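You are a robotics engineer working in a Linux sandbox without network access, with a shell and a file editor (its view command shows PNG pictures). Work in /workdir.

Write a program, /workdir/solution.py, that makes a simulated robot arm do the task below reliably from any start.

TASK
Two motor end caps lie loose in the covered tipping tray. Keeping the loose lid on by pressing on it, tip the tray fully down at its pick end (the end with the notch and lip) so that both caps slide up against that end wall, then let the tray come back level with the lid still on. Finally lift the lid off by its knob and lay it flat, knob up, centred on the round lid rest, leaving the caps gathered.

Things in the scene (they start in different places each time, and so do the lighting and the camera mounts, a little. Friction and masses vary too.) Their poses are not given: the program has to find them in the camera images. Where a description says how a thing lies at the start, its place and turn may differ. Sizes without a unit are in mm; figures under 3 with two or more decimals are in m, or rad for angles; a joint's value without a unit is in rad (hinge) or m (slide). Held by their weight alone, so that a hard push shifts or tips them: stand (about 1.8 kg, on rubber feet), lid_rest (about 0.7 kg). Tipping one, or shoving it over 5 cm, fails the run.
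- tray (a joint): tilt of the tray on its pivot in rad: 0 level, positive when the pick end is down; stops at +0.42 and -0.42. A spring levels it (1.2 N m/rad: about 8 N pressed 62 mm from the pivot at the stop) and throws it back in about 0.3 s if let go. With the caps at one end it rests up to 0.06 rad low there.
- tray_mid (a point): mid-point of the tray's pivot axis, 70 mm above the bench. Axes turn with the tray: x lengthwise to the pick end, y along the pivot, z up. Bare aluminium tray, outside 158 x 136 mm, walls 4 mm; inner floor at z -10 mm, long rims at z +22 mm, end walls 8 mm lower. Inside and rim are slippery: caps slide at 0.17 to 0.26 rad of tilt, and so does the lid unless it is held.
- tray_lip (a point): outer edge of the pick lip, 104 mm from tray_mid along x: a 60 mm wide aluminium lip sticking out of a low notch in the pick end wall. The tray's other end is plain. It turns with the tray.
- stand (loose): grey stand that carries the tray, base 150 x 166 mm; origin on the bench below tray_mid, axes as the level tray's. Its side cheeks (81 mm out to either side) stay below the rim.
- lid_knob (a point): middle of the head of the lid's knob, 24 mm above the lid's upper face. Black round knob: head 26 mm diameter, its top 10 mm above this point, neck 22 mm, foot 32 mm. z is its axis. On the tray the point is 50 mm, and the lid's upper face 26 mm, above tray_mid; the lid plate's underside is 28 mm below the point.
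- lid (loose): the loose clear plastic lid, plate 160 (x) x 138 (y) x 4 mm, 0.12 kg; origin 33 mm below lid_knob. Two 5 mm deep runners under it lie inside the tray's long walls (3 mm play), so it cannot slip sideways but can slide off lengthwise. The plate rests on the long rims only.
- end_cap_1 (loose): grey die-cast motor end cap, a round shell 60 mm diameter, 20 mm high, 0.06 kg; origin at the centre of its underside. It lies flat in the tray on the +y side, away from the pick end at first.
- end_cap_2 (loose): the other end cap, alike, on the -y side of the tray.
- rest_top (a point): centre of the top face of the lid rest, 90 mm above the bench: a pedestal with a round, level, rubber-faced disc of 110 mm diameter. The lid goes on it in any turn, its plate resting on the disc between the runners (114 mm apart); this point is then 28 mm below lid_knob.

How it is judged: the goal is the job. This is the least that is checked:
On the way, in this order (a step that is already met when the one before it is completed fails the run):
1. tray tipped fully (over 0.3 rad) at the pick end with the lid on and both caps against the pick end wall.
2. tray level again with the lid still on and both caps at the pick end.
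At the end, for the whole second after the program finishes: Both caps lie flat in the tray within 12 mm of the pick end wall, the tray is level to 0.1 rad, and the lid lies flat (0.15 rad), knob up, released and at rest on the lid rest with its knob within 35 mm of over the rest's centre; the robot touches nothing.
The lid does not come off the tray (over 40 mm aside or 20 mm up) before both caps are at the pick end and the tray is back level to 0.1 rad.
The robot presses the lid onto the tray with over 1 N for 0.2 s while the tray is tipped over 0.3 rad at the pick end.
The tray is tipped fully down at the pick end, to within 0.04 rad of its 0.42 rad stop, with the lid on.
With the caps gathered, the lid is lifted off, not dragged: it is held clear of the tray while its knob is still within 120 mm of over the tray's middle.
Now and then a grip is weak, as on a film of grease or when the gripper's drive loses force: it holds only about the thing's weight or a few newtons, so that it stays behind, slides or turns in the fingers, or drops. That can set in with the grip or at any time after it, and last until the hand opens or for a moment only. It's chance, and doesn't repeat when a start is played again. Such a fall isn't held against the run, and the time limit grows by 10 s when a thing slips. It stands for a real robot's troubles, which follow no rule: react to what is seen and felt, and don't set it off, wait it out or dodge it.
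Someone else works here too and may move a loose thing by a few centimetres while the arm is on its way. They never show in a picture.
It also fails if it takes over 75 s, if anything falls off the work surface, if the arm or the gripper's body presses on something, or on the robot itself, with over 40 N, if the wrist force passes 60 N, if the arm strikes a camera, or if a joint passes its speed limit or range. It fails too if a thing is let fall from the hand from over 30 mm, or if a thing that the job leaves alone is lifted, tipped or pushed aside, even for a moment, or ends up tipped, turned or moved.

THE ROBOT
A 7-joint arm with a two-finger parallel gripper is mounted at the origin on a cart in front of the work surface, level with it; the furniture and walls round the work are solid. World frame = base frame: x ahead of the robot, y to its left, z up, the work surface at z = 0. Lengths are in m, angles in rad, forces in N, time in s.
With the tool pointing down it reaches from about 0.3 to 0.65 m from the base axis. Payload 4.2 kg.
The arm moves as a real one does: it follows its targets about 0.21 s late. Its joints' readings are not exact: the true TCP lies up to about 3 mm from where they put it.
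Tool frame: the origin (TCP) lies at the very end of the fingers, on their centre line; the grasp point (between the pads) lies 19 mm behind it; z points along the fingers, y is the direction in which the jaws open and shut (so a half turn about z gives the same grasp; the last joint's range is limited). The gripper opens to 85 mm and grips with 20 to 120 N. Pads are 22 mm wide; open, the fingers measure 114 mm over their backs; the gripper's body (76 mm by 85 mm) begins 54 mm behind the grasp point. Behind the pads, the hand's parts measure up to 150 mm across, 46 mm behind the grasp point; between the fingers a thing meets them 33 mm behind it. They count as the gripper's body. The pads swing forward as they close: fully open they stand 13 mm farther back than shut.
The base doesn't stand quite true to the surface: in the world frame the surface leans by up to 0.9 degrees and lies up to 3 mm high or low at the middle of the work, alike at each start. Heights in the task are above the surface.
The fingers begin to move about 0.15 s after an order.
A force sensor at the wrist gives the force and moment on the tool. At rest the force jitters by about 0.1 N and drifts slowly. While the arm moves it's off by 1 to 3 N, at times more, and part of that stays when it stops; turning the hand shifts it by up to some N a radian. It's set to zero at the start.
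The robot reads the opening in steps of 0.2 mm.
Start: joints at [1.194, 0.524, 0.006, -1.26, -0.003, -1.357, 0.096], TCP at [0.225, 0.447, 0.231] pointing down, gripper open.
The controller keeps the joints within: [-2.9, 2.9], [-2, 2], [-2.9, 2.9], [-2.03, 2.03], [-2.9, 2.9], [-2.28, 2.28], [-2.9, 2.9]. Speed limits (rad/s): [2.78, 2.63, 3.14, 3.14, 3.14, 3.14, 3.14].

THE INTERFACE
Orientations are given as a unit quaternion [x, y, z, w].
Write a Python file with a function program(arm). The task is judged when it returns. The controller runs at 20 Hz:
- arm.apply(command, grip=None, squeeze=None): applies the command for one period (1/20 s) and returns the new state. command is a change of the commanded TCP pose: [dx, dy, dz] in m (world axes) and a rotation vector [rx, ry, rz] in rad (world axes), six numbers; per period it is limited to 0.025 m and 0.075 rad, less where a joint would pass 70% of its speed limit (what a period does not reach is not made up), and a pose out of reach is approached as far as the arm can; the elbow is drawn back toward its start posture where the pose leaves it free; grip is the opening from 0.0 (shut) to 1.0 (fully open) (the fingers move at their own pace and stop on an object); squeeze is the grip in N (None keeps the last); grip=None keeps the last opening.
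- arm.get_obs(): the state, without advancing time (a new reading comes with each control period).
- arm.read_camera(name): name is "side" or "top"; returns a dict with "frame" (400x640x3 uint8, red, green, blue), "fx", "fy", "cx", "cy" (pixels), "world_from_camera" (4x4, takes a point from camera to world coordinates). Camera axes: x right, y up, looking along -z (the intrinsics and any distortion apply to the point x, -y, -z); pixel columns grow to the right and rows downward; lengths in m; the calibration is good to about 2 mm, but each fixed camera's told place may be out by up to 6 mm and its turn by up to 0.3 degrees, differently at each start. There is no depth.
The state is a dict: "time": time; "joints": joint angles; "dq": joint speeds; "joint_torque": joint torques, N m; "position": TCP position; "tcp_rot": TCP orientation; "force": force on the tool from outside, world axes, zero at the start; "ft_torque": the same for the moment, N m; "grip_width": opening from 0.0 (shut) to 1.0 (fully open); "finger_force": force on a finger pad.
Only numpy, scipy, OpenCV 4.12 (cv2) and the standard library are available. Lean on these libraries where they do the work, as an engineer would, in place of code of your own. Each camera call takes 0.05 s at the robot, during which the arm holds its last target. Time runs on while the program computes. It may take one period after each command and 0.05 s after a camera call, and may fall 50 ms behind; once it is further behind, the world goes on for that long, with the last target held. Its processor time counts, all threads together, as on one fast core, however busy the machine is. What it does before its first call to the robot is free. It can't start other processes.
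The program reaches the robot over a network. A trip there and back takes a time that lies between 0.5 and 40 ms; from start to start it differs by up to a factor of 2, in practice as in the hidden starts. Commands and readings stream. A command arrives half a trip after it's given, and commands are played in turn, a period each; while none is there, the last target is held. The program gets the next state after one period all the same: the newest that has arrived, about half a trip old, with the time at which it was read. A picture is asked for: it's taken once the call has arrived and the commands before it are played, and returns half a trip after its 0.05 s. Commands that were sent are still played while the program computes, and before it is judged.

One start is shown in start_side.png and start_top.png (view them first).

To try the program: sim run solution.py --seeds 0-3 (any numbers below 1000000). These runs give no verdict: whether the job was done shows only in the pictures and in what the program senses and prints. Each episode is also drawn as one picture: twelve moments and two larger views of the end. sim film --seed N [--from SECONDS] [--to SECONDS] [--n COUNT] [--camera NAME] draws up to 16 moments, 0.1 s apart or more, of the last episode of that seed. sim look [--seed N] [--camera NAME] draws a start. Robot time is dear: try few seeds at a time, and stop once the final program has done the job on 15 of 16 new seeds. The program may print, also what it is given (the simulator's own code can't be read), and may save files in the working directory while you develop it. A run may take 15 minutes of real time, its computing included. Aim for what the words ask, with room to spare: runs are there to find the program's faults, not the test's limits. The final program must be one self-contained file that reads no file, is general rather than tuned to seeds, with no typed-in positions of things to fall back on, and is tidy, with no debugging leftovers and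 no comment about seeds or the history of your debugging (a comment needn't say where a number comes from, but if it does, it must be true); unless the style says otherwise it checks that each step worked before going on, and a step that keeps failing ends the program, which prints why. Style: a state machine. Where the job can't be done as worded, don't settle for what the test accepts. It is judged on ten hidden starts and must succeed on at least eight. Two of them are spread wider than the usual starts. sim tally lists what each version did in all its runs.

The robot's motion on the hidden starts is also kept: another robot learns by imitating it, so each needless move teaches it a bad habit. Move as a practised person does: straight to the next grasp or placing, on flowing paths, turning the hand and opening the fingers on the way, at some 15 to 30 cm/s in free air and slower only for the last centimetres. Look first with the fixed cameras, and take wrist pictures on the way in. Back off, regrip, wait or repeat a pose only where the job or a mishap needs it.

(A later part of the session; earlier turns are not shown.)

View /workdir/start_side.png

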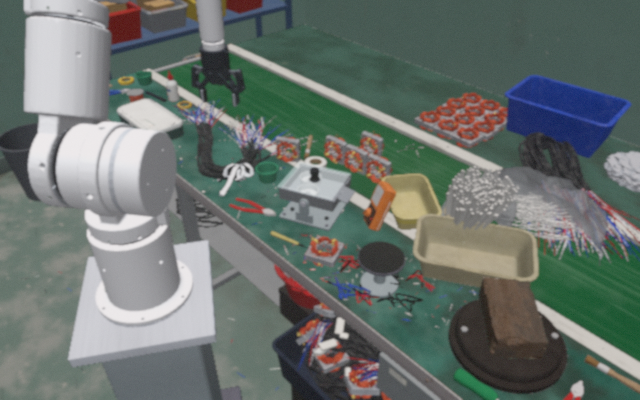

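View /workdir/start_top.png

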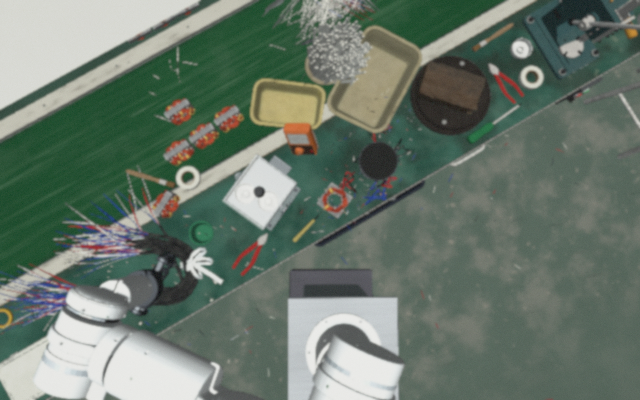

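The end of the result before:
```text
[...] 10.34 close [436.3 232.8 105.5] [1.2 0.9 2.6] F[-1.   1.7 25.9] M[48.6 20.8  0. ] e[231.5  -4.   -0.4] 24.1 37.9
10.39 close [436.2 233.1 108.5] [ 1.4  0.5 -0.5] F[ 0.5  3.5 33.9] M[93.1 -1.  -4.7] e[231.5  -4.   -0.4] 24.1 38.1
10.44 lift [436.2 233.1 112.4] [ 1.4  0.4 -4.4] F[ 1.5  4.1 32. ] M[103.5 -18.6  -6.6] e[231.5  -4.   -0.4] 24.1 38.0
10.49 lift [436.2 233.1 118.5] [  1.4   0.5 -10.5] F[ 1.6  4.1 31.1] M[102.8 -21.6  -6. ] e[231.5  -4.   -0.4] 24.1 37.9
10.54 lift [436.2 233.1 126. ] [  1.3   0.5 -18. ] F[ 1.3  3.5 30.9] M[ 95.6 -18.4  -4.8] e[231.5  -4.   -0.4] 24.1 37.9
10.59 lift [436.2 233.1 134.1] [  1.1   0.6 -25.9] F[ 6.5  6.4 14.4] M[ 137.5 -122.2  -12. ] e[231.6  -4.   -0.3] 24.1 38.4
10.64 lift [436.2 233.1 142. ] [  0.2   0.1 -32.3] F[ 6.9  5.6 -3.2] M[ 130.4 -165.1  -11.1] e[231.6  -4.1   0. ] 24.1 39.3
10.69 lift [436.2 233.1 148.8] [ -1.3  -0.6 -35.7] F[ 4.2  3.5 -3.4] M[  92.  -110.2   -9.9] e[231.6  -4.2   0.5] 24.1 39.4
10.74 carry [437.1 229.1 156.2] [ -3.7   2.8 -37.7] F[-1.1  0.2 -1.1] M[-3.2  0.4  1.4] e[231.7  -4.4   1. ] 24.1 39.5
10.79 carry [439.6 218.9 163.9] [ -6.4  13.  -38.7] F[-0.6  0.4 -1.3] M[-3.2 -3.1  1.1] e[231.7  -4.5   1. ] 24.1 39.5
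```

```bash
cd /workdir; cat dev/motion.py; cat dev/rec.py dev/hook_mv.py dev/log.py
```

```bash
cd /workdir; cat dev/vision.py; sim tally
```

```text


# ------------------------------------------------------------------ motion

PERIOD = 0.05
MAX_STEP = 0.022
FLIP = np.diag([1.0, -1.0, -1.0])   # hand frame: the tool frame with z up the wrist
JAW_SPAN = 0.085
FREE_SPEED = 0.28
TURN_SPEED = 1.25
ACCELERATION = 1.2
FORCE_LIMIT = 40.0
SQUEEZE = 40.0
STILL = np.zeros(3)


class StepFailed(Exception):
    """A step did not work; `retry` is the state that can mend it, if any."""

    def __init__(self, reason, retry=None):
        super().__init__(reason)
        self.retry = retry


class Blocked(Exception):
    """The hand met a force that no step expects."""


class Hand:
    """Keeps the commanded pose and moves it along smooth paths."""

    def __init__(self, arm):
        self.arm = arm
        self.state = arm.get_obs()
        self.target, self.target_turn = self.point, self.rotation
        self.velocity = STILL

    @property
    def point(self):
        return np.array(self.state["position"])

    @property
    def rotation(self):
        return Rotation.from_quat(self.state["tcp_rot"]).as_matrix() @ FLIP

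    @property
    def push(self):
        """Upward force on the hand."""
        return self.state["force"][2]

    @property
    def width(self):
        return self.state["grip_width"] * JAW_SPAN

    def angle_to(self, rotation):
        return Rotation.from_matrix(rotation @ self.target_turn.T).magnitude()

    def step(self, point=None, rotation=None, width=None, guarded=True):
        """Command one period."""
        point = self.target if point is None else point
        rotation = self.target_turn if rotation is None else rotation
        move = point - self.target
        move = move * min(1.0, MAX_STEP / max(np.linalg.norm(move), 1e-9))
        spin = Rotation.from_matrix(rotation @ self.target_turn.T).as_rotvec()
        self.state = self.arm.apply(np.r_[move, spin], grip=None if width is None else width / JAW_SPAN,
                                    squeeze=SQUEEZE)
        self.target, self.target_turn, self.velocity = self.target + move, rotation, move / PERIOD
        if guarded and np.linalg.norm(self.state["force"]) > FORCE_LIMIT:
            raise Blocked

    def path(self, legs, rotation=None, turning=(0.0, 1.0)):
        """Poses, one a period, along legs of (end point, end velocity, top speed).

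        The hand turns to `rotation` during the `turning` share of the time.
        """
        points, velocities, times = [self.target], [self.velocity], [0.0]
        for point, velocity, speed in legs:
            length = np.linalg.norm(point - points[-1])
            ends = np.linalg.norm(velocity) + np.linalg.norm(velocities[-1])
            by_speed = 1.5 * length / (speed + ends / 4)
            by_acceleration = (np.sqrt(ends ** 2 + 2 / 3 * ACCELERATION * length) - ends) * 3 / ACCELERATION
            times.append(times[-1] + max(by_speed, by_acceleration, 2 * PERIOD))
            points.append(point)
            velocities.append(velocity)
        start = self.target_turn
        spin = STILL if rotation is None else Rotation.from_matrix(rotation @ start.T).as_rotvec()
        turn_time = 1.5 * np.linalg.norm(spin) / TURN_SPEED / (turning[1] - turning[0])
        count = int(np.ceil(max(times[-1], turn_time) / PERIOD))
        curve = CubicHermiteSpline(np.array(times) * count * PERIOD / times[-1], points, velocities)
        for i in range(1, count + 1):
            share = np.interp(i / count, turning, (0, 1))
            turned = Rotation.from_rotvec(spin * share ** 2 * (3 - 2 * share)).as_matrix()
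            yield curve(i * PERIOD), turned @ start

    def move(self, legs, rotation=None, width=None, turning=(0.0, 1.0), watch=None):
        """Follow a path; `watch` is called each period and may raise."""
        for point, turned in self.path(legs, rotation, turning):
            self.step(point, turned, width)
            if watch:
                watch()

    def settle(self, tolerance):
        """Let the lagging arm come up to its target."""
        for _ in range(10):
            if np.linalg.norm(self.point - self.target) < tolerance:
                break
            self.step()

    def wait_for_width(self, width):
        """Hold still until the opening fingers are `width` apart."""
        for _ in range(15):
            if self.width > width:
                break
            self.step(guarded=False)

    def give_way(self, width=None):
        """End a push on something rigid.

        The joints' friction keeps the push growing until the target leads by some mm.
        """
        self.step(np.r_[self.target[:2], self.point[2] + 0.006], width=width, guarded=False)
        self.velocity = 0.02 * UP

    def shoot(self, camera):
        """Take a picture: (shot, the hand's point and rotation when it was taken)."""
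        then, point, rotation = self.state["time"], self.point, self.rotation
        shot = self.arm.read_camera(camera)
        self.state = self.arm.get_obs()
        share = 1 - PERIOD / max(self.state["time"] - then, PERIOD)
        spin = Rotation.from_matrix(self.rotation @ rotation.T).as_rotvec()
        return (shot, point + share * (self.point - point),
                Rotation.from_rotvec(share * spin).as_matrix() @ rotation)

    def nearest_grip(self, rotation, place, axis=None):
        """`rotation` or its half turn about `axis` (by default its own z), for use at `place`.

        The one needing less turn is taken, if it keeps the last joint in range.
        """
        swing = np.arctan2(place[1], place[0]) - np.arctan2(self.point[1], self.point[0])

        def cost(option):
            change = option @ self.target_turn.T
            yaw = np.arctan2(change[1, 0], change[0, 0])
            return abs(yaw) + 10 * (abs(self.state["joints"][6] + swing - yaw) > 2.6)

        half = Rotation.from_rotvec(np.pi * (rotation[:, 2] if axis is None else axis)).as_matrix()
        return min((rotation, half @ rotation), key=cost)


# --------------------------------------------------------------------- job

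PRESS_RADIUS = 0.054      # from the pivot to the fingertips' edge that bears on the lid
TIP_EDGE = 0.010          # from that edge to the TCP
GRIP_DEPTH = 0.013        # the TCP below the knob point
OPEN_WIDTH = 0.055
RESTING_TILT = 0.04       # with the caps at one end
HOVER = 0.045             # clears the knob
CARRY_LIFT = 0.07
RUNNER_PLAY = 0.002
SLANT = -0.11             # the lid meets the rest edge first, and gives in the fingers
MAX_TRIES = 4
LAST_RETRY_TIME = 62.0


class Job:
    """The state machine: each state is a method that returns the next state."""

    def __init__(self, arm):
        self.arm = arm
        self.hand = Hand(arm)
        self.shift = {"top": np.zeros(3), "side": np.zeros(3)}
        self.tray = self.rest = self.lid = None     # poses
        self.knob_on_tray = None                    # in the frame of the tray as first seen
        self.first_side = self.first_tray = None    # the first side view, and the tray in it
        self.touch = None                           # the TCP where the fingertips met the lid
        self.held = None                            # the lid's (point, rotation) in the hand's frame
        self.gathered = self.knob_seen = False

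    def run(self):
        state, failures = self.survey, {}
        while state:
            try:
                try:
                    state = state()
                except Blocked:
                    raise self.back_off() from None
            except StepFailed as failure:
                name = state.__name__
                failures[name] = failures.get(name, 0) + 1
                if not failure.retry or failures[name] >= MAX_TRIES or self.hand.state["time"] > LAST_RETRY_TIME:
                    print(f"Stopped in {name}: {failure}")
                    return
                print(f"{name}: {failure}; going on with {failure.retry.__name__}")
                state = failure.retry
        print("Done: the tray was tipped to its stop and the lid lies on its rest.")

    # Helpers

    def look(self, camera="side"):
        return View(self.hand.shoot(camera)[0], self.shift[camera])

    def back_off(self):
        """Retreat from an unexpected contact; returns the failure to report."""
        hand = self.hand
        relief = hand.point + 0.008 * unit(np.array(hand.state["force"]))
        hand.step(relief, guarded=False)
        hand.velocity = STILL
        for point, rotation in hand.path([(relief + 0.015 * UP, STILL, 0.1)]):
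            hand.step(point, rotation, guarded=False)
        retry = self.carry if self.held else self.find_lid if self.gathered else self.approach
        return StepFailed("the hand ran into something", retry)

    def press_point(self, tilt):
        """Where the TCP is when the fingertips hold the tray at `tilt`."""
        edge = to_world(np.r_[self.tray[:4], tilt, 0], [PRESS_RADIUS, 0, LID_FACE])
        return edge + TIP_EDGE * turn(self.tray[3])[:, 0]

    def arc_point(self, height):
        """The point at `height` on the way the fingertips go while they tip the tray."""
        arc = np.array([self.press_point(tilt) for tilt in np.linspace(0.7, -0.04, 12)])
        return np.r_[[np.interp(height, arc[:, 2], arc[:, i]) for i in (0, 1)], height]

    def calibrate(self):
        """With the tray held at its stop, bring the scene into line with the arm's readings.

        The wrist in the picture gives two directions and the two contacts the third.
        """
        shot, tcp, _ = self.hand.shoot("side")
        side = View(shot, self.shift["side"])
        normal = turn(self.tray[3], STOP_TILT)[:, 2]
        rows = [np.eye(3) / 0.004, normal / 0.0015, UP / 0.0025]
        values = [np.zeros(3), normal @ (tcp - self.press_point(STOP_TILT)) / 0.0015,
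                  (self.touch[2] - self.press_point(self.tray[4])[2]) / 0.0025]
        pale = side.mixed([0.3, 0.4, 0.3], white=130)
        wrist, _ = pale.sweep(wrist_outline, [np.r_[tcp, 0, 0, 0]], 0.02, 70)
        wrist, share = fit([pale], wrist_outline, wrist, [0.01 * X, 0.01 * Y], 30)
        if share > 0.6:
            rows.append(side.across(tcp) / 0.001)
            values.append(side.across(tcp) @ (tcp - wrist[:3]) / 0.001)
        error = np.linalg.lstsq(np.vstack(rows), np.hstack(values), rcond=None)[0]
        DEBUG('calib', error * 1e3, share, side.across(tcp) @ (tcp - wrist[:3]) * 1e3, values[1] * 1.5, values[2] * 2.5)
        for point in (self.tray[:3], *self.shift.values()):
            point += error
        self.rest[:2] += error[:2]

    def check_tray_in_place(self):
        """Follow the tray if someone has moved it; after a large move, approach it anew."""
        seen = track_tray(self.look(), self.tray, self.first_side, self.first_tray)
        DEBUG('approach', self.hand.state['time'], None if seen is None else (seen - self.tray) * 1e3)
        before = self.press_point(0)
        if seen is not None and (np.abs(seen - self.tray)[:4] > [0.005, 0.005, 1, 0.04]).any():
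            self.tray = seen
        if seen is None or np.linalg.norm(self.press_point(0) - before) > 0.012:
            self.give_up_tipping("lost sight of the tray" if seen is None else "the tray was moved")

    def give_up_tipping(self, reason):
        """Rise clear of the knob, slowly enough for a tipped tray to follow."""
        hand = self.hand
        clear = self.press_point(0)[2] + HOVER
        hand.velocity = STILL
        if hand.target[2] < clear - 0.005:
            hand.move([(np.r_[hand.target[:2], clear], STILL, 0.04 if hand.push > 3 else 0.15)])
        raise StepFailed(reason, self.approach)

    def sight_knob(self, side):
        """Correct the lid's place by its knob, unless the hand hides it."""
        knob, score = side.dark_shapes(KNOB_SHAPE, self.lid[:3], 6, 150)[0]
        DEBUG('knob', (knob - self.lid[:3]) @ turn(self.lid[3]) * 1e3, score)
        if score > 0.75:
            self.lid[:3] = knob
        return score > 0.75

    def follow_rest(self, side, reach):
        """Update the rest's place; returns whether it was seen."""
        rest = track_rest(side, self.rest, reach)
        if rest is not None:
            self.rest = rest
        return rest is not None

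    def check_grip(self):
        if self.hand.width < 0.018:
            raise StepFailed("the lid slipped out of the fingers", self.find_lid)

    def carry_height(self):
        return self.tray[2] + KNOB_ON_TRAY - GRIP_DEPTH + CARRY_LIFT

    def placing(self, height):
        """The hand's (point, rotation) that holds the lid `height` over its place.

        The runners point at the side camera, which measures best across its line of sight.
        """
        point, rotation = self.held
        sight = self.rest[:3] - self.first_side.eye
        yaw = np.arctan2(sight[1], sight[0])
        level = self.hand.nearest_grip(turn(yaw) @ rotation.T, self.rest, UP)
        hand = turn(yaw, SLANT) @ turn(-yaw) @ level
        return self.rest[:3] + (KNOB_ON_REST + height) * UP - hand @ point, hand

    def sight_placing(self, reach):
        """Update the rest's place and the lid's seat in the hand from one picture."""
        shot, tcp, rotation = self.hand.shoot("side")
        side = View(shot, self.shift["side"])
        DEBUG(end=(before := self.rest))
        rest_seen = self.follow_rest(side, reach)
        expected = pose_of(tcp + GRIP_DEPTH * rotation[:, 2], rotation @ self.held[1])
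        lid = track_lid(side, expected)
        DEBUG('sight', self.hand.state['time'], rest_seen, (self.rest - before)[:2] * 1e3, None if lid is None else (lid - expected) * 1e3)
        self.check_grip()
        if not rest_seen or lid is None:
            raise StepFailed("cannot see the lid and its rest", self.carry)
        # A lid that seems much nearer the camera than the fingers has slid down in them.
        sight = unit(lid[:3] - side.eye)
        nearer = (expected - lid)[:2] @ sight[:2] / (sight[:2] @ sight[:2])
        lid[:3] += max(nearer - 0.006, 0) * sight
        self.held = ((lid[:3] - tcp) @ rotation, rotation.T @ turn(*lid[3:]))

    def side_miss(self, lid):
        """How far the disc is off the middle between the lid's runners."""
        return abs((lid[:3] - self.rest[:3]) @ turn(lid[3])[:, 1])

    def lies_on_rest(self, lid):
        return (self.side_miss(lid) < 1.5 * RUNNER_PLAY and np.abs(lid[4:]).max() < 0.1
                and np.linalg.norm(lid[:3] - self.rest[:3] - KNOB_ON_REST * UP) < 0.015)

    # States

    def survey(self):
        """Find the tray and the rest, and make the two cameras agree on the knob."""
        top, side = self.look("top"), self.look("side")
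        found = find_tray(top)
        if found is None:
            raise StepFailed("cannot find the tray and its lip", self.survey)
        tray, from_top = found
        from_side, score = side.dark_shapes(KNOB_SHAPE, from_top, 12, 150)[0]
        rest = find_rest(top, side)
        if score < 0.55 or rest is None:
            raise StepFailed("cannot find the knob and the rest in both pictures", self.survey)
< truncated lines 338-348 >
...est * 1e3, self.knob_on_tray * 1e3)
        return self.approach

    def approach(self):
        """Bring the shut fingers over the pick end; see that the tray is still there."""
        hand = self.hand
        above = self.press_point(0) + HOVER * UP
        hand.move([(above, -0.06 * UP, FREE_SPEED)], hand.nearest_grip(turn(self.tray[3]), above), width=0.0)
        self.check_tray_in_place()
        return self.tip

    def tip(self):
        """Press the lid down along the tray's arc until the stop is felt."""
        hand = self.hand
        level = self.press_point(self.tray[4])[2]
        travel = level - self.press_point(STOP_TILT)[2]
        hand.move([(self.arc_point(level + 0.010), -0.04 * UP, 0.12)],
                  hand.nearest_grip(turn(self.tray[3]), self.tray), width=0.0)
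        self.check_tray_in_place()
        self.touch, free = None, hand.push
        pushes = [free]
        while True:
            if self.touch is None and (hand.state["finger_force"] > 0.3 or hand.push > free + 2.5):
                self.touch = hand.point + 0.002 * UP
            touch = min(level, hand.point[2]) if self.touch is None else self.touch[2]
            left = hand.target[2] - (touch - travel)
            # The hinge's damping also pushes back while the tray turns fast, early on.
            late = touch - hand.point[2] > 0.72 * travel
            if hand.push > (max(free + 7, min(pushes[-3:]) + 3) if late else free + 18):
                break
            if left < -0.012 or hand.point[2] < level - 0.045:
                self.give_up_tipping("did not feel the tray's stop")
            pushes.append(hand.push)
            speed = np.clip(4 * (left - 0.003), 0.006, 0.04)
            hand.step(self.arc_point(hand.target[2] - speed * PERIOD))
        DEBUG('stop', hand.state['time'], 'level', level * 1e3, 'touch', touch * 1e3, 'travel', travel * 1e3, (touch - hand.point[2]) * 1e3, hand.push)
        hand.give_way()
        if not late:
            self.give_up_tipping("the tray stopped short of its stop")
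        self.calibrate()
        return self.level

    def level(self):
        """Rise no faster than the spring brings the tray back; then check lid and caps."""
        hand = self.hand
        aside = hand.target - self.arc_point(hand.target[2])
        for _ in range(50):
            if hand.point[2] > self.touch[2] - 0.008:
                break
            speed = np.clip(3 * (self.touch[2] - 0.002 - hand.target[2]), 0.010, 0.04)
            hand.step(self.arc_point(hand.target[2] + speed * PERIOD) + aside)
        # The lid has gone with the fingertips, wherever they strayed from the arc.
        stray = hand.point - self.arc_point(hand.point[2]) - (self.touch - self.arc_point(self.touch[2]))
        resting = np.r_[self.tray[:4], RESTING_TILT, 0]
        self.lid = np.r_[to_world(resting, self.knob_on_tray) + stray, resting[3:]]
        inward = -turn(self.tray[3])[:, 0]
        lifted = np.r_[hand.target[:2], self.lid[2] - GRIP_DEPTH] + 0.012 * inward
        hand.move([(lifted, 0.05 * inward, 0.06)], width=OPEN_WIDTH)
        side = self.look()
        tray, share = fit([side], tray_outline, resting, [0.002 * X, 0.002 * Y, 0.05 * PITCH], 30)
        glint, glint_before = cap_glint(side, resting), cap_glint(self.first_side, self.first_tray)
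        DEBUG('level', hand.state['time'], tray[4], share, 'stray', stray @ turn(tray[3]) * 1e3, 'caps', glint, glint_before, hand.point[2] * 1e3)
        if share < 0.3 or abs(tray[4]) > 0.2:
            raise StepFailed("the tray did not come back level with its lid")
        if glint > max(0.6 * glint_before, 14):
            self.give_up_tipping("a cap is not at the pick end")
        self.gathered = True
        self.knob_seen = self.sight_knob(side)
        return self.take_from_tray

    def take_from_tray(self):
        """Slide the open fingers along the lid to either side of the knob."""
        hand = self.hand
        rotation = hand.nearest_grip(turn(*self.lid[3:]), self.lid)
        hand.move([(self.lid[:3] - GRIP_DEPTH * UP, STILL, 0.15)], rotation)
        if not self.knob_seen and self.sight_knob(self.look()):
            hand.move([(self.lid[:3] - GRIP_DEPTH * UP, STILL, 0.1)])
        return self.close

    def take_from_above(self):
        """Come down on the knob along its axis."""
        hand = self.hand
        axis = turn(*self.lid[3:])[:, 2]
        goal = self.lid[:3] - GRIP_DEPTH * axis
        rotation = hand.nearest_grip(turn(*self.lid[3:]), goal)
        above = goal + HOVER * axis
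        legs = [(above, -0.08 * axis, FREE_SPEED)]
        if np.linalg.norm((above - hand.target)[:2]) > 0.05:
            clear = np.r_[above[:2], max(above[2] + 0.02, self.tray[2] + 0.09)]
            legs.insert(0, (clear, -0.1 * UP, FREE_SPEED))
        hand.move(legs, rotation, OPEN_WIDTH, turning=(0.0, 0.85))
        hand.move([(goal, STILL, 0.08)])
        return self.close

    def close(self):
        """Shut the fingers on the knob, yielding to it, and check the grip."""
        hand = self.hand
        hand.settle(0.006)
        for _ in range(20):
            before, force = hand.width, np.array(hand.state["force"])
            pushed = np.linalg.norm(force) > 4
            hand.step(hand.target + pushed * np.clip(1.5e-4 * force, -0.003, 0.003), width=0.0, guarded=False)
            if hand.width < 0.032 and before - hand.width < 0.001:
                break
        DEBUG('close', hand.state['time'], hand.width * 1e3, hand.state['finger_force'], hand.state['force'])
        if not 0.020 < hand.width < 0.030:
            raise StepFailed("the fingers missed the knob", self.find_lid)
        self.held = (GRIP_DEPTH * UP, np.eye(3))
        return self.lift

    def lift(self):
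        """Lift the lid straight off, high enough for a slanting one's low edge too."""
        hand = self.hand

        def watch():
            self.check_grip()
            if hand.state["finger_force"] < 0.4 * SQUEEZE:
                raise StepFailed("the grip went weak", self.set_back)

        overhang = 0.08 * np.linalg.norm(hand.target_turn[:2, 2])
        height = max(self.carry_height() - 0.03 + overhang, hand.target[2] + 0.03)
        hand.velocity = 0.05 * UP
        hand.move([(np.r_[hand.target[:2], height], 0.12 * UP, 0.17)], watch=watch)
        return self.carry

    def set_back(self):
        """Lower a weakly held lid to where it lay, and open the fingers for a new grip."""
        hand = self.hand
        seat = to_world(self.lid, -GRIP_DEPTH * UP)
        hand.step(np.r_[hand.target[:2], min(hand.point[2] + 0.010, hand.target[2])])
        free = hand.push
        while hand.target[2] > seat[2] and hand.push < free + 4:
            hand.step(hand.target - 0.010 * PERIOD * UP)
            self.check_grip()
        self.held = None
        hand.give_way(OPEN_WIDTH)
        hand.wait_for_width(0.04)
        if np.linalg.norm(hand.point - seat) > 0.012:
            return self.find_lid
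        hand.move([(seat, STILL, 0.05)])
        return self.close

    def carry(self):
        """Take the lid over the clutter to just above the rest, turning it on the way."""
        hand = self.hand
        goal, rotation = self.placing(0.032)
        way = (goal - hand.target) * [1, 1, 0]
        legs = [(goal, -0.04 * UP, FREE_SPEED)]
        if np.linalg.norm(way) > 0.15:
            ahead, height = unit(way), max(self.carry_height(), hand.target[2] + 0.015)
            legs = [(np.r_[hand.target[:2], height] + 0.05 * ahead, 0.22 * ahead, FREE_SPEED),
                    (np.r_[goal[:2], self.carry_height()] - 0.06 * ahead, 0.22 * ahead, FREE_SPEED)] + legs
        hand.move(legs, rotation, turning=(0.05, 0.95), watch=self.check_grip)
        return self.place

    def place(self):
        """Steer the runners to either side of the disc and lower the lid until it bears."""
        hand = self.hand
        for _ in range(3):
            before = self.rest
            self.sight_placing(0.06)
            goal, rotation = self.placing(0.028)
            turned = hand.angle_to(rotation) > 0.15
            if turned or np.linalg.norm(self.rest - before) > 0.012:
                hand.move([(goal, -0.03 * UP, 0.15)], rotation, watch=self.check_grip)
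            if not turned:
                break
        goal, rotation = self.placing(0.019)
        hand.move([(goal, -0.02 * UP, 0.07)], rotation, watch=self.check_grip)
        for _ in range(3):
            hand.step(hand.target - 0.012 * PERIOD * UP)
        self.sight_placing(0.02)
        # Only the sideways miss is steered out now: a larger move would shake the hand's height.
        goal, rotation = self.placing(0.0)
        sideways = self.first_side.across(goal)[0]
        miss = goal - hand.target
        if hand.angle_to(rotation) > 0.15 or abs(miss @ sideways) > 0.008 or np.linalg.norm(miss[:2]) > 0.018:
            raise StepFailed("the lid or the rest shifted", self.carry)
        pushes = [hand.push]
        while hand.push < np.median(pushes[:8]) + 1.8:
            if hand.target[2] < goal[2] - 0.022:
                raise StepFailed("did not feel the rest under the lid", self.carry)
            steer = np.clip(0.4 * (goal - hand.target) @ sideways, -0.0006, 0.0006)
            hand.step(hand.target + steer * sideways - 0.009 * PERIOD * UP)
            self.check_grip()
            pushes.append(hand.push)
        DEBUG('contact', hand.state['time'], (hand.point - goal) * 1e3, hand.point[2] * 1e3, np.array(pushes[-8:]))
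        return self.release

    def release(self):
        """Let go, rise clear, and check how the lid lies."""
        hand = self.hand
        yaw = pose_of(hand.point, hand.rotation @ self.held[1])[3]
        self.held = None
        hand.give_way(OPEN_WIDTH)
        hand.wait_for_width(0.027)
        hand.move([(hand.target + 0.055 * UP, STILL, 0.18)])
        hand.settle(0.01)
        side = self.look()
        lid = track_lid(side, np.r_[self.rest[:3] + KNOB_ON_REST * UP, yaw, 0, 0])
        self.follow_rest(side, 0.02)
        DEBUG('final', None if lid is None else ((lid - self.rest) * 1e3, self.side_miss(lid) * 1e3))
        if lid is None or not self.lies_on_rest(lid):
            raise StepFailed("the lid does not lie right on the rest", self.find_lid)
        return None

    def find_lid(self):
        """After a slip or a miss: open the hand and see where the lid is now."""
        hand = self.hand
        self.held = None
        lost_at = hand.point
        self.lid = self.lid_on_seat(lost_at)
        if self.lid is None:
            bearing = np.arctan2(lost_at[1], lost_at[0]) + 0.6
            aside = 0.48 * ring([bearing])[0] + 0.22 * UP
            up = np.r_[hand.target[:2] + 0.1 * hand.velocity[:2], max(hand.target[2] + 0.01, 0.17)]
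            upright = hand.nearest_grip(turn(pose_of(lost_at, hand.target_turn)[3]), aside)
            hand.move([(up, 0.08 * UP, 0.2)], width=OPEN_WIDTH)
            hand.move([(aside, STILL, FREE_SPEED)], upright)
            for _ in range(3):
                top, side = self.look("top"), self.look("side")
                self.lid = find_fallen_lid(top, side, lost_at)
                if self.lid is not None:
                    break
            else:
                raise StepFailed("cannot find the lid lying knob up")
            self.follow_rest(side, 0.06)
        DEBUG('found', hand.state['time'], self.lid * 1e3)
        return None if self.lies_on_rest(self.lid) else self.take_from_above

    def lid_on_seat(self, lost_at):
        """If the lid was lost over the tray or the rest, look for it lying flat there."""
        hand = self.hand
        on_tray = np.r_[to_world(self.tray, self.knob_on_tray), self.tray[3], RESTING_TILT, 0]
        on_rest = np.r_[self.rest[:3] + KNOB_ON_REST * UP, pose_of(lost_at, hand.rotation)[3], 0, 0]
        for seat in (on_tray, on_rest):
            if np.linalg.norm((lost_at - seat[:3])[:2]) < 0.04:
                hand.move([(seat[:3] + HOVER * UP, STILL, 0.15)], width=OPEN_WIDTH)
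                hand.settle(0.01)
                side = self.look()
                knob, score = side.dark_shapes(KNOB_SHAPE, seat[:3], 8, 150)[0]
                DEBUG('seat', (knob - seat[:3]) * 1e3, score)
                if score > 0.75 and np.linalg.norm(knob - seat[:3]) < 0.02:
                    if seat is on_tray:
                        return np.r_[knob, seat[3:]]
                    self.follow_rest(side, 0.06)
                    return track_lid(side, np.r_[knob, seat[3:]])
        return None


def program(arm):
    Job(arm).run()

# --- development recorder
import pickle as _p, os as _os, time as _t, sys as _s
np.set_printoptions(precision=1,suppress=True,linewidth=200)
def DEBUG(*a,end=None): a and print(*[round(float(x),2) if isinstance(x,(float,np.floating)) else x for x in a])
def _state():
    f=_s._getframe()
    while f and f.f_back and f.f_back.f_code.co_name!='run': f=f.f_back
    return f.f_code.co_name, f.f_locals.get('self')
class Rec:
    def __init__(s,a): s.a=a; s.log=[]; s.pics=[]
    def get_obs(s): return s.a.get_obs()
    def apply(s,c,grip=None,squeeze=None):
        tag,j=_state()
        if 'HOOK' in globals(): c,grip=HOOK(s,tag,j,c,grip)
        o=s.a.apply(c,grip=grip,squeeze=squeeze); s.log.append((np.array(c),grip,o,tag)); return o
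    def read_camera(s,n):
        tag,j=_state();b=s.a.get_obs()
        d=s.a.read_camera(n); s.pics.append((n,d,s.a.get_obs(),tag,b,copy.deepcopy({k:v for k,v in vars(j).items() if k not in('arm','hand','first_side')}))); return d
_prog=program
def program(arm):
    r=Rec(arm)
    try: _prog(r)
    finally:
        f=f'/workdir/data/r_{_t.time_ns()%10**14//10**6}_{_os.getpid()}.pkl'
        _p.dump((r.log,r.pics),open(f,'wb')); print(f)

_sv=Job.survey
def survey(self):
    r=_sv(self);a=self.tray[3]*7
    self.tray=self.tray+np.array([.03*np.cos(a),.03*np.sin(a),0,.17,0,0]);self._true=self.first_tray.copy();return r
Job.survey=survey
_ap=Rec.apply;_W={'n':0}
def apply(s,c,grip=None,squeeze=None):
    o=_ap(s,c,grip,squeeze)
    if s.log[-1][3]=='lift':
        _W['n']+=1
        if _W['n']==5: o=dict(o,finger_force=8.)
    return o
Rec.apply=apply
import sys,pickle,numpy as np
from scipy.spatial.transform import Rotation as R
np.set_printoptions(precision=1,suppress=True,linewidth=200)
log,pics=pickle.load(open(sys.argv[1],'rb'));c=pics[0][4]['position'].copy();a,b=float(sys.argv[2]),float(sys.argv[3])
ev=[]
for cm,g,o,tag in log:
    c=c+cm[:3];e=R.from_matrix(R.from_quat(o['tcp_rot']).as_matrix()@np.diag([1,-1,-1])).as_euler('ZYX')
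    ev.append((o['time'],f"{tag[:6]} {c*1e3} {(o['position']-c)*1e3} F{o['force']} M{o['ft_torque']*100} e{e*100} {o['grip_width']*85:.1f} {o['finger_force']:.1f}"))
for p in pics: ev.append((p[2]['time']+1e-4,f"PIC {p[0]} before {p[4]['time']:.3f} {p[2]['position']*1e3}"))
for t,s in sorted(ev):
    if a<=t<=b:print(f'{t:.2f}',s)
```

```text
"""Gather two end caps in a covered tipping tray, then put the lid on its rest.

A state machine (class Job).  The shut fingertips press the lid near the pick
end and take the tray to its stop and back; the hand then takes the knob and
lays the lid on the rest.  Things are found by fitting their outlines to the
pictures.  Near the work the arm hides the top view, so the side camera tracks.

A pose is an array [x, y, z, yaw, pitch, roll] in m and rad; for the tray, the
pitch is its tilt.
"""
import copy

import cv2
import numpy as np
from numpy.lib.stride_tricks import sliding_window_view
from scipy.interpolate import CubicHermiteSpline
from scipy.optimize import least_squares
from scipy.spatial.transform import Rotation

cv2.setNumThreads(1)

UP = np.array([0.0, 0.0, 1.0])
X, Y, Z, YAW, PITCH, ROLL = np.eye(6)

# The things (m, rad).
PIVOT_HEIGHT = 0.070
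LID_FACE = 0.026          # the lid's upper face above the pivot
KNOB_ON_TRAY = 0.050      # the knob point above the pivot
KNOB_ON_REST = 0.028      # the knob point above the rest's top
REST_HEIGHT = 0.090
STOP_TILT = 0.42


# ---------------------------------------------------------------- geometry

def turn(yaw, pitch=0.0, roll=0.0):
    """Rotation matrix of a pose's three angles."""
    return Rotation.from_euler("ZYX", [yaw, pitch, roll]).as_matrix()


def pose_of(point, rotation):
    return np.r_[point, Rotation.from_matrix(rotation).as_euler("ZYX")]


def to_world(pose, points):
    return pose[:3] + np.asarray(points) @ turn(*pose[3:]).T


def unit(v):
    return v / np.linalg.norm(v, axis=-1, keepdims=True)


def ring(angles):
    return np.c_[np.cos(angles), np.sin(angles), np.zeros(len(angles))]


def grid(xs, ys, z):
    return np.stack(np.broadcast_arrays(*np.meshgrid(xs, ys), z), -1)


def cylinder(radius, low, high):
    rim = radius * ring(np.linspace(0, 2 * np.pi, 24, endpoint=False))
    return np.vstack([rim + low * UP, rim + high * UP])


# Dark shapes, as convex parts about the knob point and about the rest's top.
KNOB_SHAPE = [cylinder(0.016, -0.024, -0.020), cylinder(0.011, -0.020, 0.0),
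              cylinder(0.013, -0.008, 0.008)]
DISC_SHAPE = [cylinder(0.055, -0.005, 0.0)]


# An outline takes the camera's place in the thing's own frame and gives edge
# points, the edge's direction at each, and the direction to its darker side.

def plate_outline(eye, top, near_side, near_end):
    """A lid-sized pale rectangle; edges facing the camera show lower down."""
    points, along, dark = [], [], []
    for axis, half, span, near in ((1, 0.0685, 0.070, near_side), (0, 0.0795, 0.060, near_end)):
        for sign in (-1, 1):
            out, run = sign * np.eye(3)[axis], np.eye(3)[1 - axis]
            height = near if eye @ out > half else top
            for s in np.linspace(-span, span, 14):
                points.append(out * half + run * s + height * UP)
                along.append(run)
                dark.append(out)
    return np.array(points), np.array(along), np.array(dark)


def tray_outline(eye):
    """The covered tray, about the middle of its pivot."""
    return plate_outline(eye, LID_FACE, 0.022, 0.014)


def lid_outline(eye):
    """The lid alone, about its knob point."""
    return plate_outline(eye, -0.024, -0.028, -0.028)


def disc_outline(eye):
    """The rest's disc, about the centre of its top."""
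    out = ring(np.linspace(0, 2 * np.pi, 48, endpoint=False))
    return 0.0545 * out - 0.003 * np.outer(out @ eye > 0, UP), np.cross(UP, out), -out


def wrist_outline(eye):
    """The pale wrist tube and its collar on the black hand, about the TCP."""
    facing = np.arctan2(eye[1], eye[0])
    front = ring(facing + np.linspace(-0.9, 0.9, 12))
    flanks = ring(facing + np.repeat([-np.pi / 2, np.pi / 2], 10))
    heights = np.tile(np.linspace(0.205, 0.260, 10), 2)
    return (np.vstack([0.029 * front + 0.169 * UP, 0.032 * flanks + np.outer(heights, UP)]),
            np.vstack([np.cross(UP, front), np.tile(UP, (20, 1))]),
            np.vstack([np.tile(-UP, (12, 1)), flanks]))


# ------------------------------------------------------------------ vision

class View:
    """One picture with its camera; `shift` corrects the camera's told place."""

    def __init__(self, shot, shift=0.0):
        self.rgb = shot["frame"]
        self.grey = cv2.cvtColor(self.rgb, cv2.COLOR_RGB2GRAY).astype(np.float32)
        mount = np.asarray(shot["world_from_camera"])
        lens = np.array([[shot["fx"], 0, shot["cx"]], [0, shot["fy"], shot["cy"]], [0, 0, 1]])
        self.eye = mount[:3, 3] + shift
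        self.projection = lens @ np.diag([1, -1, -1]) @ mount[:3, :3].T

    def mixed(self, weights, white=255.0):
        """The same view with another mix of red, green and blue for its grey."""
        view = copy.copy(self)
        grey = cv2.transform(self.rgb.astype(np.float32), np.float32([weights]))
        view.grey = cv2.GaussianBlur(np.minimum(grey, white), (0, 0), 0.6)
        return view

    def pixel(self, points):
        q = (points - self.eye) @ self.projection.T
        return q[..., :2] / q[..., 2:]

    def at_height(self, pixel, z):
        ray = np.linalg.solve(self.projection, [*pixel, 1.0])
        return self.eye + ray * (z - self.eye[2]) / ray[2]

    def across(self, point):
        """Two directions square to the line of sight; the first is level."""
        sight = unit(point - self.eye)
        level = unit(np.cross(sight, UP))
        return np.array([level, np.cross(level, sight)])

    def sample(self, pixels, image=None):
        """Image values at an (n, m, 2) array of pixels."""
        return cv2.remap(self.grey if image is None else image, pixels.astype(np.float32), None,
                         cv2.INTER_LINEAR, borderMode=cv2.BORDER_REPLICATE)

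    def dark_shapes(self, shape, near, radius, white, count=1):
        """Best matches of a dark shape within `radius` pixels: [(point, score)]."""
        corners = [self.pixel(near + part) for part in shape]
        low = np.floor(np.vstack(corners).min(0)) - 3
        size = (np.ceil(np.vstack(corners).max(0)) + 4 - low).astype(int)
        fine = np.zeros(8 * size[::-1], np.float32)
        for part in corners:
            cv2.fillConvexPoly(fine, cv2.convexHull(np.int32(8 * (part - low + 0.5))), 1.0)
        template = cv2.GaussianBlur(cv2.resize(fine, size, interpolation=cv2.INTER_AREA), (0, 0), 0.9)
        x0, y0 = np.maximum(low - radius, 0).astype(int)
        x1, y1 = np.maximum(low + size + radius, 0).astype(int)
        window = np.minimum(self.grey[y0:y1, x0:x1] / white, 1) ** 2.2
        if (np.array(window.shape) < size[::-1] + 2).any():
            return [(near, 0.0)]
        scores = cv2.matchTemplate(window, 1 - template, cv2.TM_CCOEFF_NORMED)
        left, found = scores[1:-1, 1:-1].copy(), []
        for _ in range(count):
            _, score, _, (x, y) = cv2.minMaxLoc(left)
            cv2.circle(left, (x, y), int(size.min() // 2), -1.0, -1)
            peak = np.array([x0 + x + 1 + vertex(*scores[y + 1, x:x + 3]),
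                             y0 + y + 1 + vertex(*scores[y:y + 3, x + 1])])
            found.append((self.at_height(peak + self.pixel(near) - low, near[2]), score))
        return found

    def edges(self, outline, pose):
        """An outline's points, their pixels, and pixel normals to the dark side."""
        rotation = turn(*pose[3:])
        points, along, dark = outline((self.eye - pose[:3]) @ rotation)
        world = pose[:3] + points @ rotation.T
        pixels = self.pixel(world)
        normals = unit(self.pixel(world + 1e-3 * along @ rotation.T) - pixels)[:, ::-1] * [1, -1]
        darker = self.pixel(world + 1e-3 * dark @ rotation.T) - pixels
        return points, pixels, normals * np.sign((normals * darker).sum(1))[:, None]

    def slide(self, rate, poses, reach):
        """Slide each pose up to `reach` m, level: the best (pose, score).

        rate(pose, around) scores all slides at once; around(pixels) gives, for
        each pixel, the grey values that the slides bring under it.
        """
        centre = poses[0][:3]
        bounds = self.pixel(centre + cylinder(reach, 0, 0)) - self.pixel(centre)
        half = np.ceil(np.abs(bounds).max(0)).astype(int)
        allowed = np.zeros(2 * half[::-1] + 1, np.uint8)
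        cv2.fillConvexPoly(allowed, cv2.convexHull(np.int32(np.rint(bounds + half))), 1)
        windows = sliding_window_view(self.grey, allowed.shape)

        def around(pixels):
            x, y = np.clip(np.rint(pixels).astype(int) - half, 0, np.array(windows.shape[1::-1]) - 1).T
            return windows[y, x]

        best = (poses[0], 0.0)
        for pose in poses:
            _, score, _, place = cv2.minMaxLoc(rate(pose, around), allowed)
            if score > best[1]:
                point = self.at_height(self.pixel(pose[:3]) + place - half, pose[2])
                best = (np.r_[point, pose[3:]], score)
        return best

    def sweep(self, outline, poses, reach, contrast):
        """Slide an outline to where it lies best on edges: (pose, score)."""
        def rate(pose, around):
            _, pixels, normals = self.edges(outline, pose)
            step = around(pixels - 1.5 * normals) - around(pixels + 1.5 * normals)
            return np.clip(step / contrast, 0, 1).mean(0)

        return self.slide(rate, poses, reach)


def vertex(before, peak, after):
    """Sub-sample place of a maximum."""
    return float(np.clip(0.5 * (before - after) / min(before - 2 * peak + after, -1e-6), -0.5, 0.5))


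def fit(views, outline, pose, freedoms, contrast):
    """Fit an outline to the edges near it: (pose, share of its points on an edge).

    Each row of `freedoms` is a pose change that the fit may make, at its likely size.
    """
    freedoms, amounts = np.array(freedoms), np.zeros(len(freedoms))
    for reach in (3.0, 1.5):
        offsets = np.arange(-reach - 1, reach + 1.01, 0.25)
        seen, total = [], 0
        for view in views:
            points, pixels, normals = view.edges(outline, pose + amounts @ freedoms)
            profiles = view.sample(pixels[:, None] + offsets[:, None] * normals[:, None])
            drops = profiles[:, :-8] - profiles[:, 8:]
            best = drops.argmax(1)
            ok = (drops.max(1) > 0.4 * contrast) & (best > 0) & (best < drops.shape[1] - 1)
            found = pixels + offsets[best + 4, None] * normals
            seen.append((view, points[ok], found[ok], normals[ok]))
            total += len(points)

        def misses(a):
            return np.concatenate([((view.pixel(to_world(pose + a @ freedoms, points)) - found) * normals).sum(1)
                                   for view, points, found, normals in seen])

        amounts = least_squares(lambda a: np.r_[misses(a), 0.3 * a], amounts, loss="cauchy",
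                                f_scale=0.5, xtol=1e-2, ftol=1e-3, max_nfev=12).x
    return pose + amounts @ freedoms, (np.abs(misses(amounts)) < 0.8).sum() / total


def best_lid_turn(views, knob, tilts):
    """The turn about `knob` that lays the lid's outline best on edges: (pose, score)."""
    angles = np.array([(yaw, pitch, roll) for yaw in np.linspace(0, np.pi, 60, endpoint=False)
                       for pitch in tilts for roll in tilts])
    rotations = Rotation.from_euler("ZYX", angles).as_matrix().transpose(0, 2, 1)
    points, _, dark = lid_outline(UP)
    scores = 0.0
    for view in views:
        light, shade = (view.sample(view.pixel(knob + (points + s * dark) @ rotations))
                        for s in (-0.005, 0.005))
        scores = scores + np.clip((light - shade) / 50, 0, 1).mean(1) / len(views)
    return np.r_[knob, angles[scores.argmax()]], scores.max()


def lip_evidence(top, tray):
    """How much the +x end looks like the pick end: a grey tab, and the pale caps elsewhere."""
    def colours(xs, ys):
        pixels = top.pixel(to_world(tray, grid(xs, ys, -0.005)))
        return top.sample(pixels, top.rgb).reshape(-1, 3).astype(float)

    xs, ys = np.linspace(0.090, 0.098, 3), np.linspace(-0.022, 0.022, 7)
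    floor = np.median(colours(np.linspace(-0.06, 0.06, 7), 2 * ys))
    tab = colours(xs, ys)
    shade = tab.mean(1) / floor
    grey = (np.ptp(tab, axis=1) < 0.16 * tab.mean(1)) & (shade > 0.4) & (shade < 0.88)
    around = (colours([0.112], ys), colours(xs, [-0.038]), colours(xs, [0.038]))
    apart = [np.mean(np.linalg.norm(c - np.median(tab, axis=0), axis=1) > 30) for c in around]
    lane_x, lane_y = np.linspace(0.02, 0.055, 8), [-0.04, -0.03, 0.03, 0.04]
    caps_away = colours(-lane_x, lane_y).mean() - colours(lane_x, lane_y).mean()
    return 0.5 * grey.mean() + 0.3 * np.mean(apart) + 0.1 * (1 + np.clip(caps_away / 4, -1, 1))


def in_reach(point):
    return 0.25 < np.hypot(*point[:2]) < 0.72


def find_tray(top):
    """The covered tray anywhere in the top view: (tray pose, knob point) or None."""
    middle = top.at_height(np.array(top.grey.shape[::-1]) / 2, PIVOT_HEIGHT + KNOB_ON_TRAY)
    knobs = [p for p, _ in top.dark_shapes(KNOB_SHAPE, middle, 400, 200, count=8) if in_reach(p)]
    if not knobs:
        return None
    lid, score = max((best_lid_turn([top], p, [0.0]) for p in knobs), key=lambda found: found[1])
    if score < 0.45:
        return None
    knob, _ = top.dark_shapes(KNOB_SHAPE, lid[:3], 4, 150)[0]
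    tray, _ = fit([top], tray_outline, np.r_[knob - KNOB_ON_TRAY * UP, lid[3:]],
                  [0.01 * X, 0.01 * Y, 0.1 * YAW], 30)
    ends = [tray, tray + np.pi * YAW]
    evidence = [lip_evidence(top, end) for end in ends]
    return (ends[np.argmax(evidence)], knob) if np.ptp(evidence) > 0.15 else None


def find_rest(top, side):
    """The rest's disc anywhere in the top view, confirmed from the side: a pose or None."""
    middle = top.at_height(np.array(top.grey.shape[::-1]) / 2, REST_HEIGHT)
    for point, score in top.dark_shapes(DISC_SHAPE, middle, 400, 80, count=4):
        if score > 0.64 and in_reach(point):
            rest = track_rest(side, np.r_[point, 0, 0, 0], 0.025)
            if rest is not None:
                return rest
    return None


def track_rest(side, rest, reach):
    """The rest near its last pose, or None.  In green minus red the lid hardly shows."""
    pose, score = side.mixed([-0.5, 1, 0]).sweep(disc_outline, [rest], reach, 12)
    pose, share = fit([side.mixed([-1, 1, 0])], disc_outline, pose, [0.01 * X, 0.01 * Y], 12)
    return pose if score > 0.5 and share > 0.3 else None


def track_tray(side, tray, first_side, first_tray):
    """The covered tray near its last pose, by its looks in the first side view, or None."""
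    points = grid(np.linspace(-0.088, 0.088, 20), np.linspace(-0.078, 0.078, 18), LID_FACE)
    looks = first_side.sample(first_side.pixel(to_world(first_tray, points)))

    def rate(pose, around):
        now = around(side.pixel(to_world(pose, points.reshape(-1, 3))))
        return 1 - np.minimum(np.abs(now - looks.reshape(-1, 1, 1)) / 30, 1).mean(0)

    pose, score = side.slide(rate, [tray + a * YAW for a in np.linspace(-0.42, 0.42, 15)], 0.06)
    pose, score = side.slide(rate, [pose + a * YAW for a in (-0.03, 0, 0.03)], 0.005)
    DEBUG('track', score)
    return pose if score > 0.4 else None


def track_lid(side, lid):
    """The lid alone, near the pose it should have and at that height, or None."""
    freedoms = [0.01 * X, 0.01 * Y, 0.1 * YAW, 0.05 * PITCH]
    pose, _ = side.sweep(lid_outline, [lid + a * YAW for a in np.linspace(-0.4, 0.4, 11)], 0.03, 30)
    pose, share = fit([side], lid_outline, pose, freedoms, 30)
    if share > 0.55:
        return pose
    turns = [lid + a * YAW + b * PITCH
             for a in np.linspace(-1.5, 1.5, 31) for b in np.linspace(-0.75, 0.75, 11)]
    pose, _ = side.sweep(lid_outline, turns, 0.02, 30)
    pose, share = fit([side], lid_outline, pose, freedoms, 30)
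    return pose if share > 0.45 else None


def find_fallen_lid(top, side, near):
    """The lid, knob up at any height and slant, within about 0.2 m of `near`, or None."""
    knobs = []
    for point, score in top.dark_shapes(KNOB_SHAPE, np.r_[near[:2], 0.05], 70, 130, count=10):
        rungs = [top.at_height(top.pixel(point), z) for z in np.arange(0.025, 0.145, 0.01)]
        seen, side_score = max((side.dark_shapes(KNOB_SHAPE, p, 3, 130)[0] for p in rungs),
                               key=lambda found: found[1])
        sight, across = unit(point - top.eye), side.across(seen)
        depth = np.linalg.lstsq(across @ sight[:, None], across @ (seen - point), rcond=None)[0]
        knobs.append((score + side_score, point + depth * sight))
    knobs.sort(key=lambda found: -found[0])
    lid, _ = max((best_lid_turn([top, side], knob, np.linspace(-0.6, 0.6, 9)) for _, knob in knobs[:3]),
                 key=lambda found: found[1])
    lid, share = fit([top, side], lid_outline, lid,
                     [0.003 * X, 0.003 * Y, 0.003 * Z, 0.1 * YAW, 0.1 * PITCH, 0.1 * ROLL], 30)
    return lid if share > 0.4 and in_reach(lid) else None


def cap_glint(side, tray):
    """How much the tray's far half outshines its floor: large if a pale cap lies there."""
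    points = grid(np.arange(-0.066, 0.067, 0.003), np.arange(-0.054, 0.055, 0.003), -0.008)
    sight = (side.eye - tray[:3]) @ turn(*tray[3:]) - points
    at_cap_top, at_rim = (points + sight * rise / sight[..., 2:] for rise in (0.018, 0.030))
    values = side.sample(side.pixel(to_world(tray, points)))
    values[(np.abs(at_rim[..., :2]) > [0.072, 0.058]).any(-1)] = 0
    clear = cv2.erode(np.uint8(values > 0.6 * values.max()), np.ones((3, 3))) > 0
    far = clear & (np.maximum(points[..., 0], at_cap_top[..., 0]) < 0.005)
    return np.percentile(values[far], 96) - np.percentile(values[clear], 40) if far.sum() > 25 else 0.0
version 1, dev/cap.py: 10 runs, on seeds 0-9; peak wrist force 0 N, highest fall 0 mm, largest shift of a thing to be left alone 0 mm
version 2, dev/x.py: 3 runs, on seeds 0-2; peak wrist force 54 N, highest fall 1 mm, largest shift of a thing to be left alone 0 mm
version 3, dev/x.py: 4 runs, on seeds 2-5; peak wrist force 66 N, highest fall 5 mm, largest shift of a thing to be left alone 0 mm
version 4, dev/x.py: 4 runs, on seeds 2-5; peak wrist force 31 N, highest fall 1 mm, largest shift of a thing to be left alone 0 mm
version 5, dev/x.py: 4 runs, on seeds 3,5-6,8; peak wrist force 35 N, highest fall 11 mm, largest shift of a thing to be left alone 0 mm
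version 6, dev/x.py: 6 runs, on seeds 3,6-7,9-11; peak wrist force 53 N, highest fall 1 mm, largest shift of a thing to be left alone 0 mm
version 7, dev/x.py: 6 runs, on seeds 10-15; peak wrist force 27 N, highest fall 1 mm, largest shift of a thing to be left alone 0 mm
version 8, dev/x.py: 4 runs, on seeds 10-13; peak wrist force 29 N, highest fall 38 mm, largest shift of a thing to be left alone 0 mm
version 9, dev/x.py: 4 runs, on seeds 10,12,14-15; peak wrist force 27 N, highest fall 69 mm, largest shift of a thing to be left alone 0 mm
version 10, dev/x.py: 3 runs, on seeds 16-18; peak wrist force 47 N, highest fall 2 mm, largest shift of a thing to be left alone 0 mm
The program as it stands hasn't run.
```

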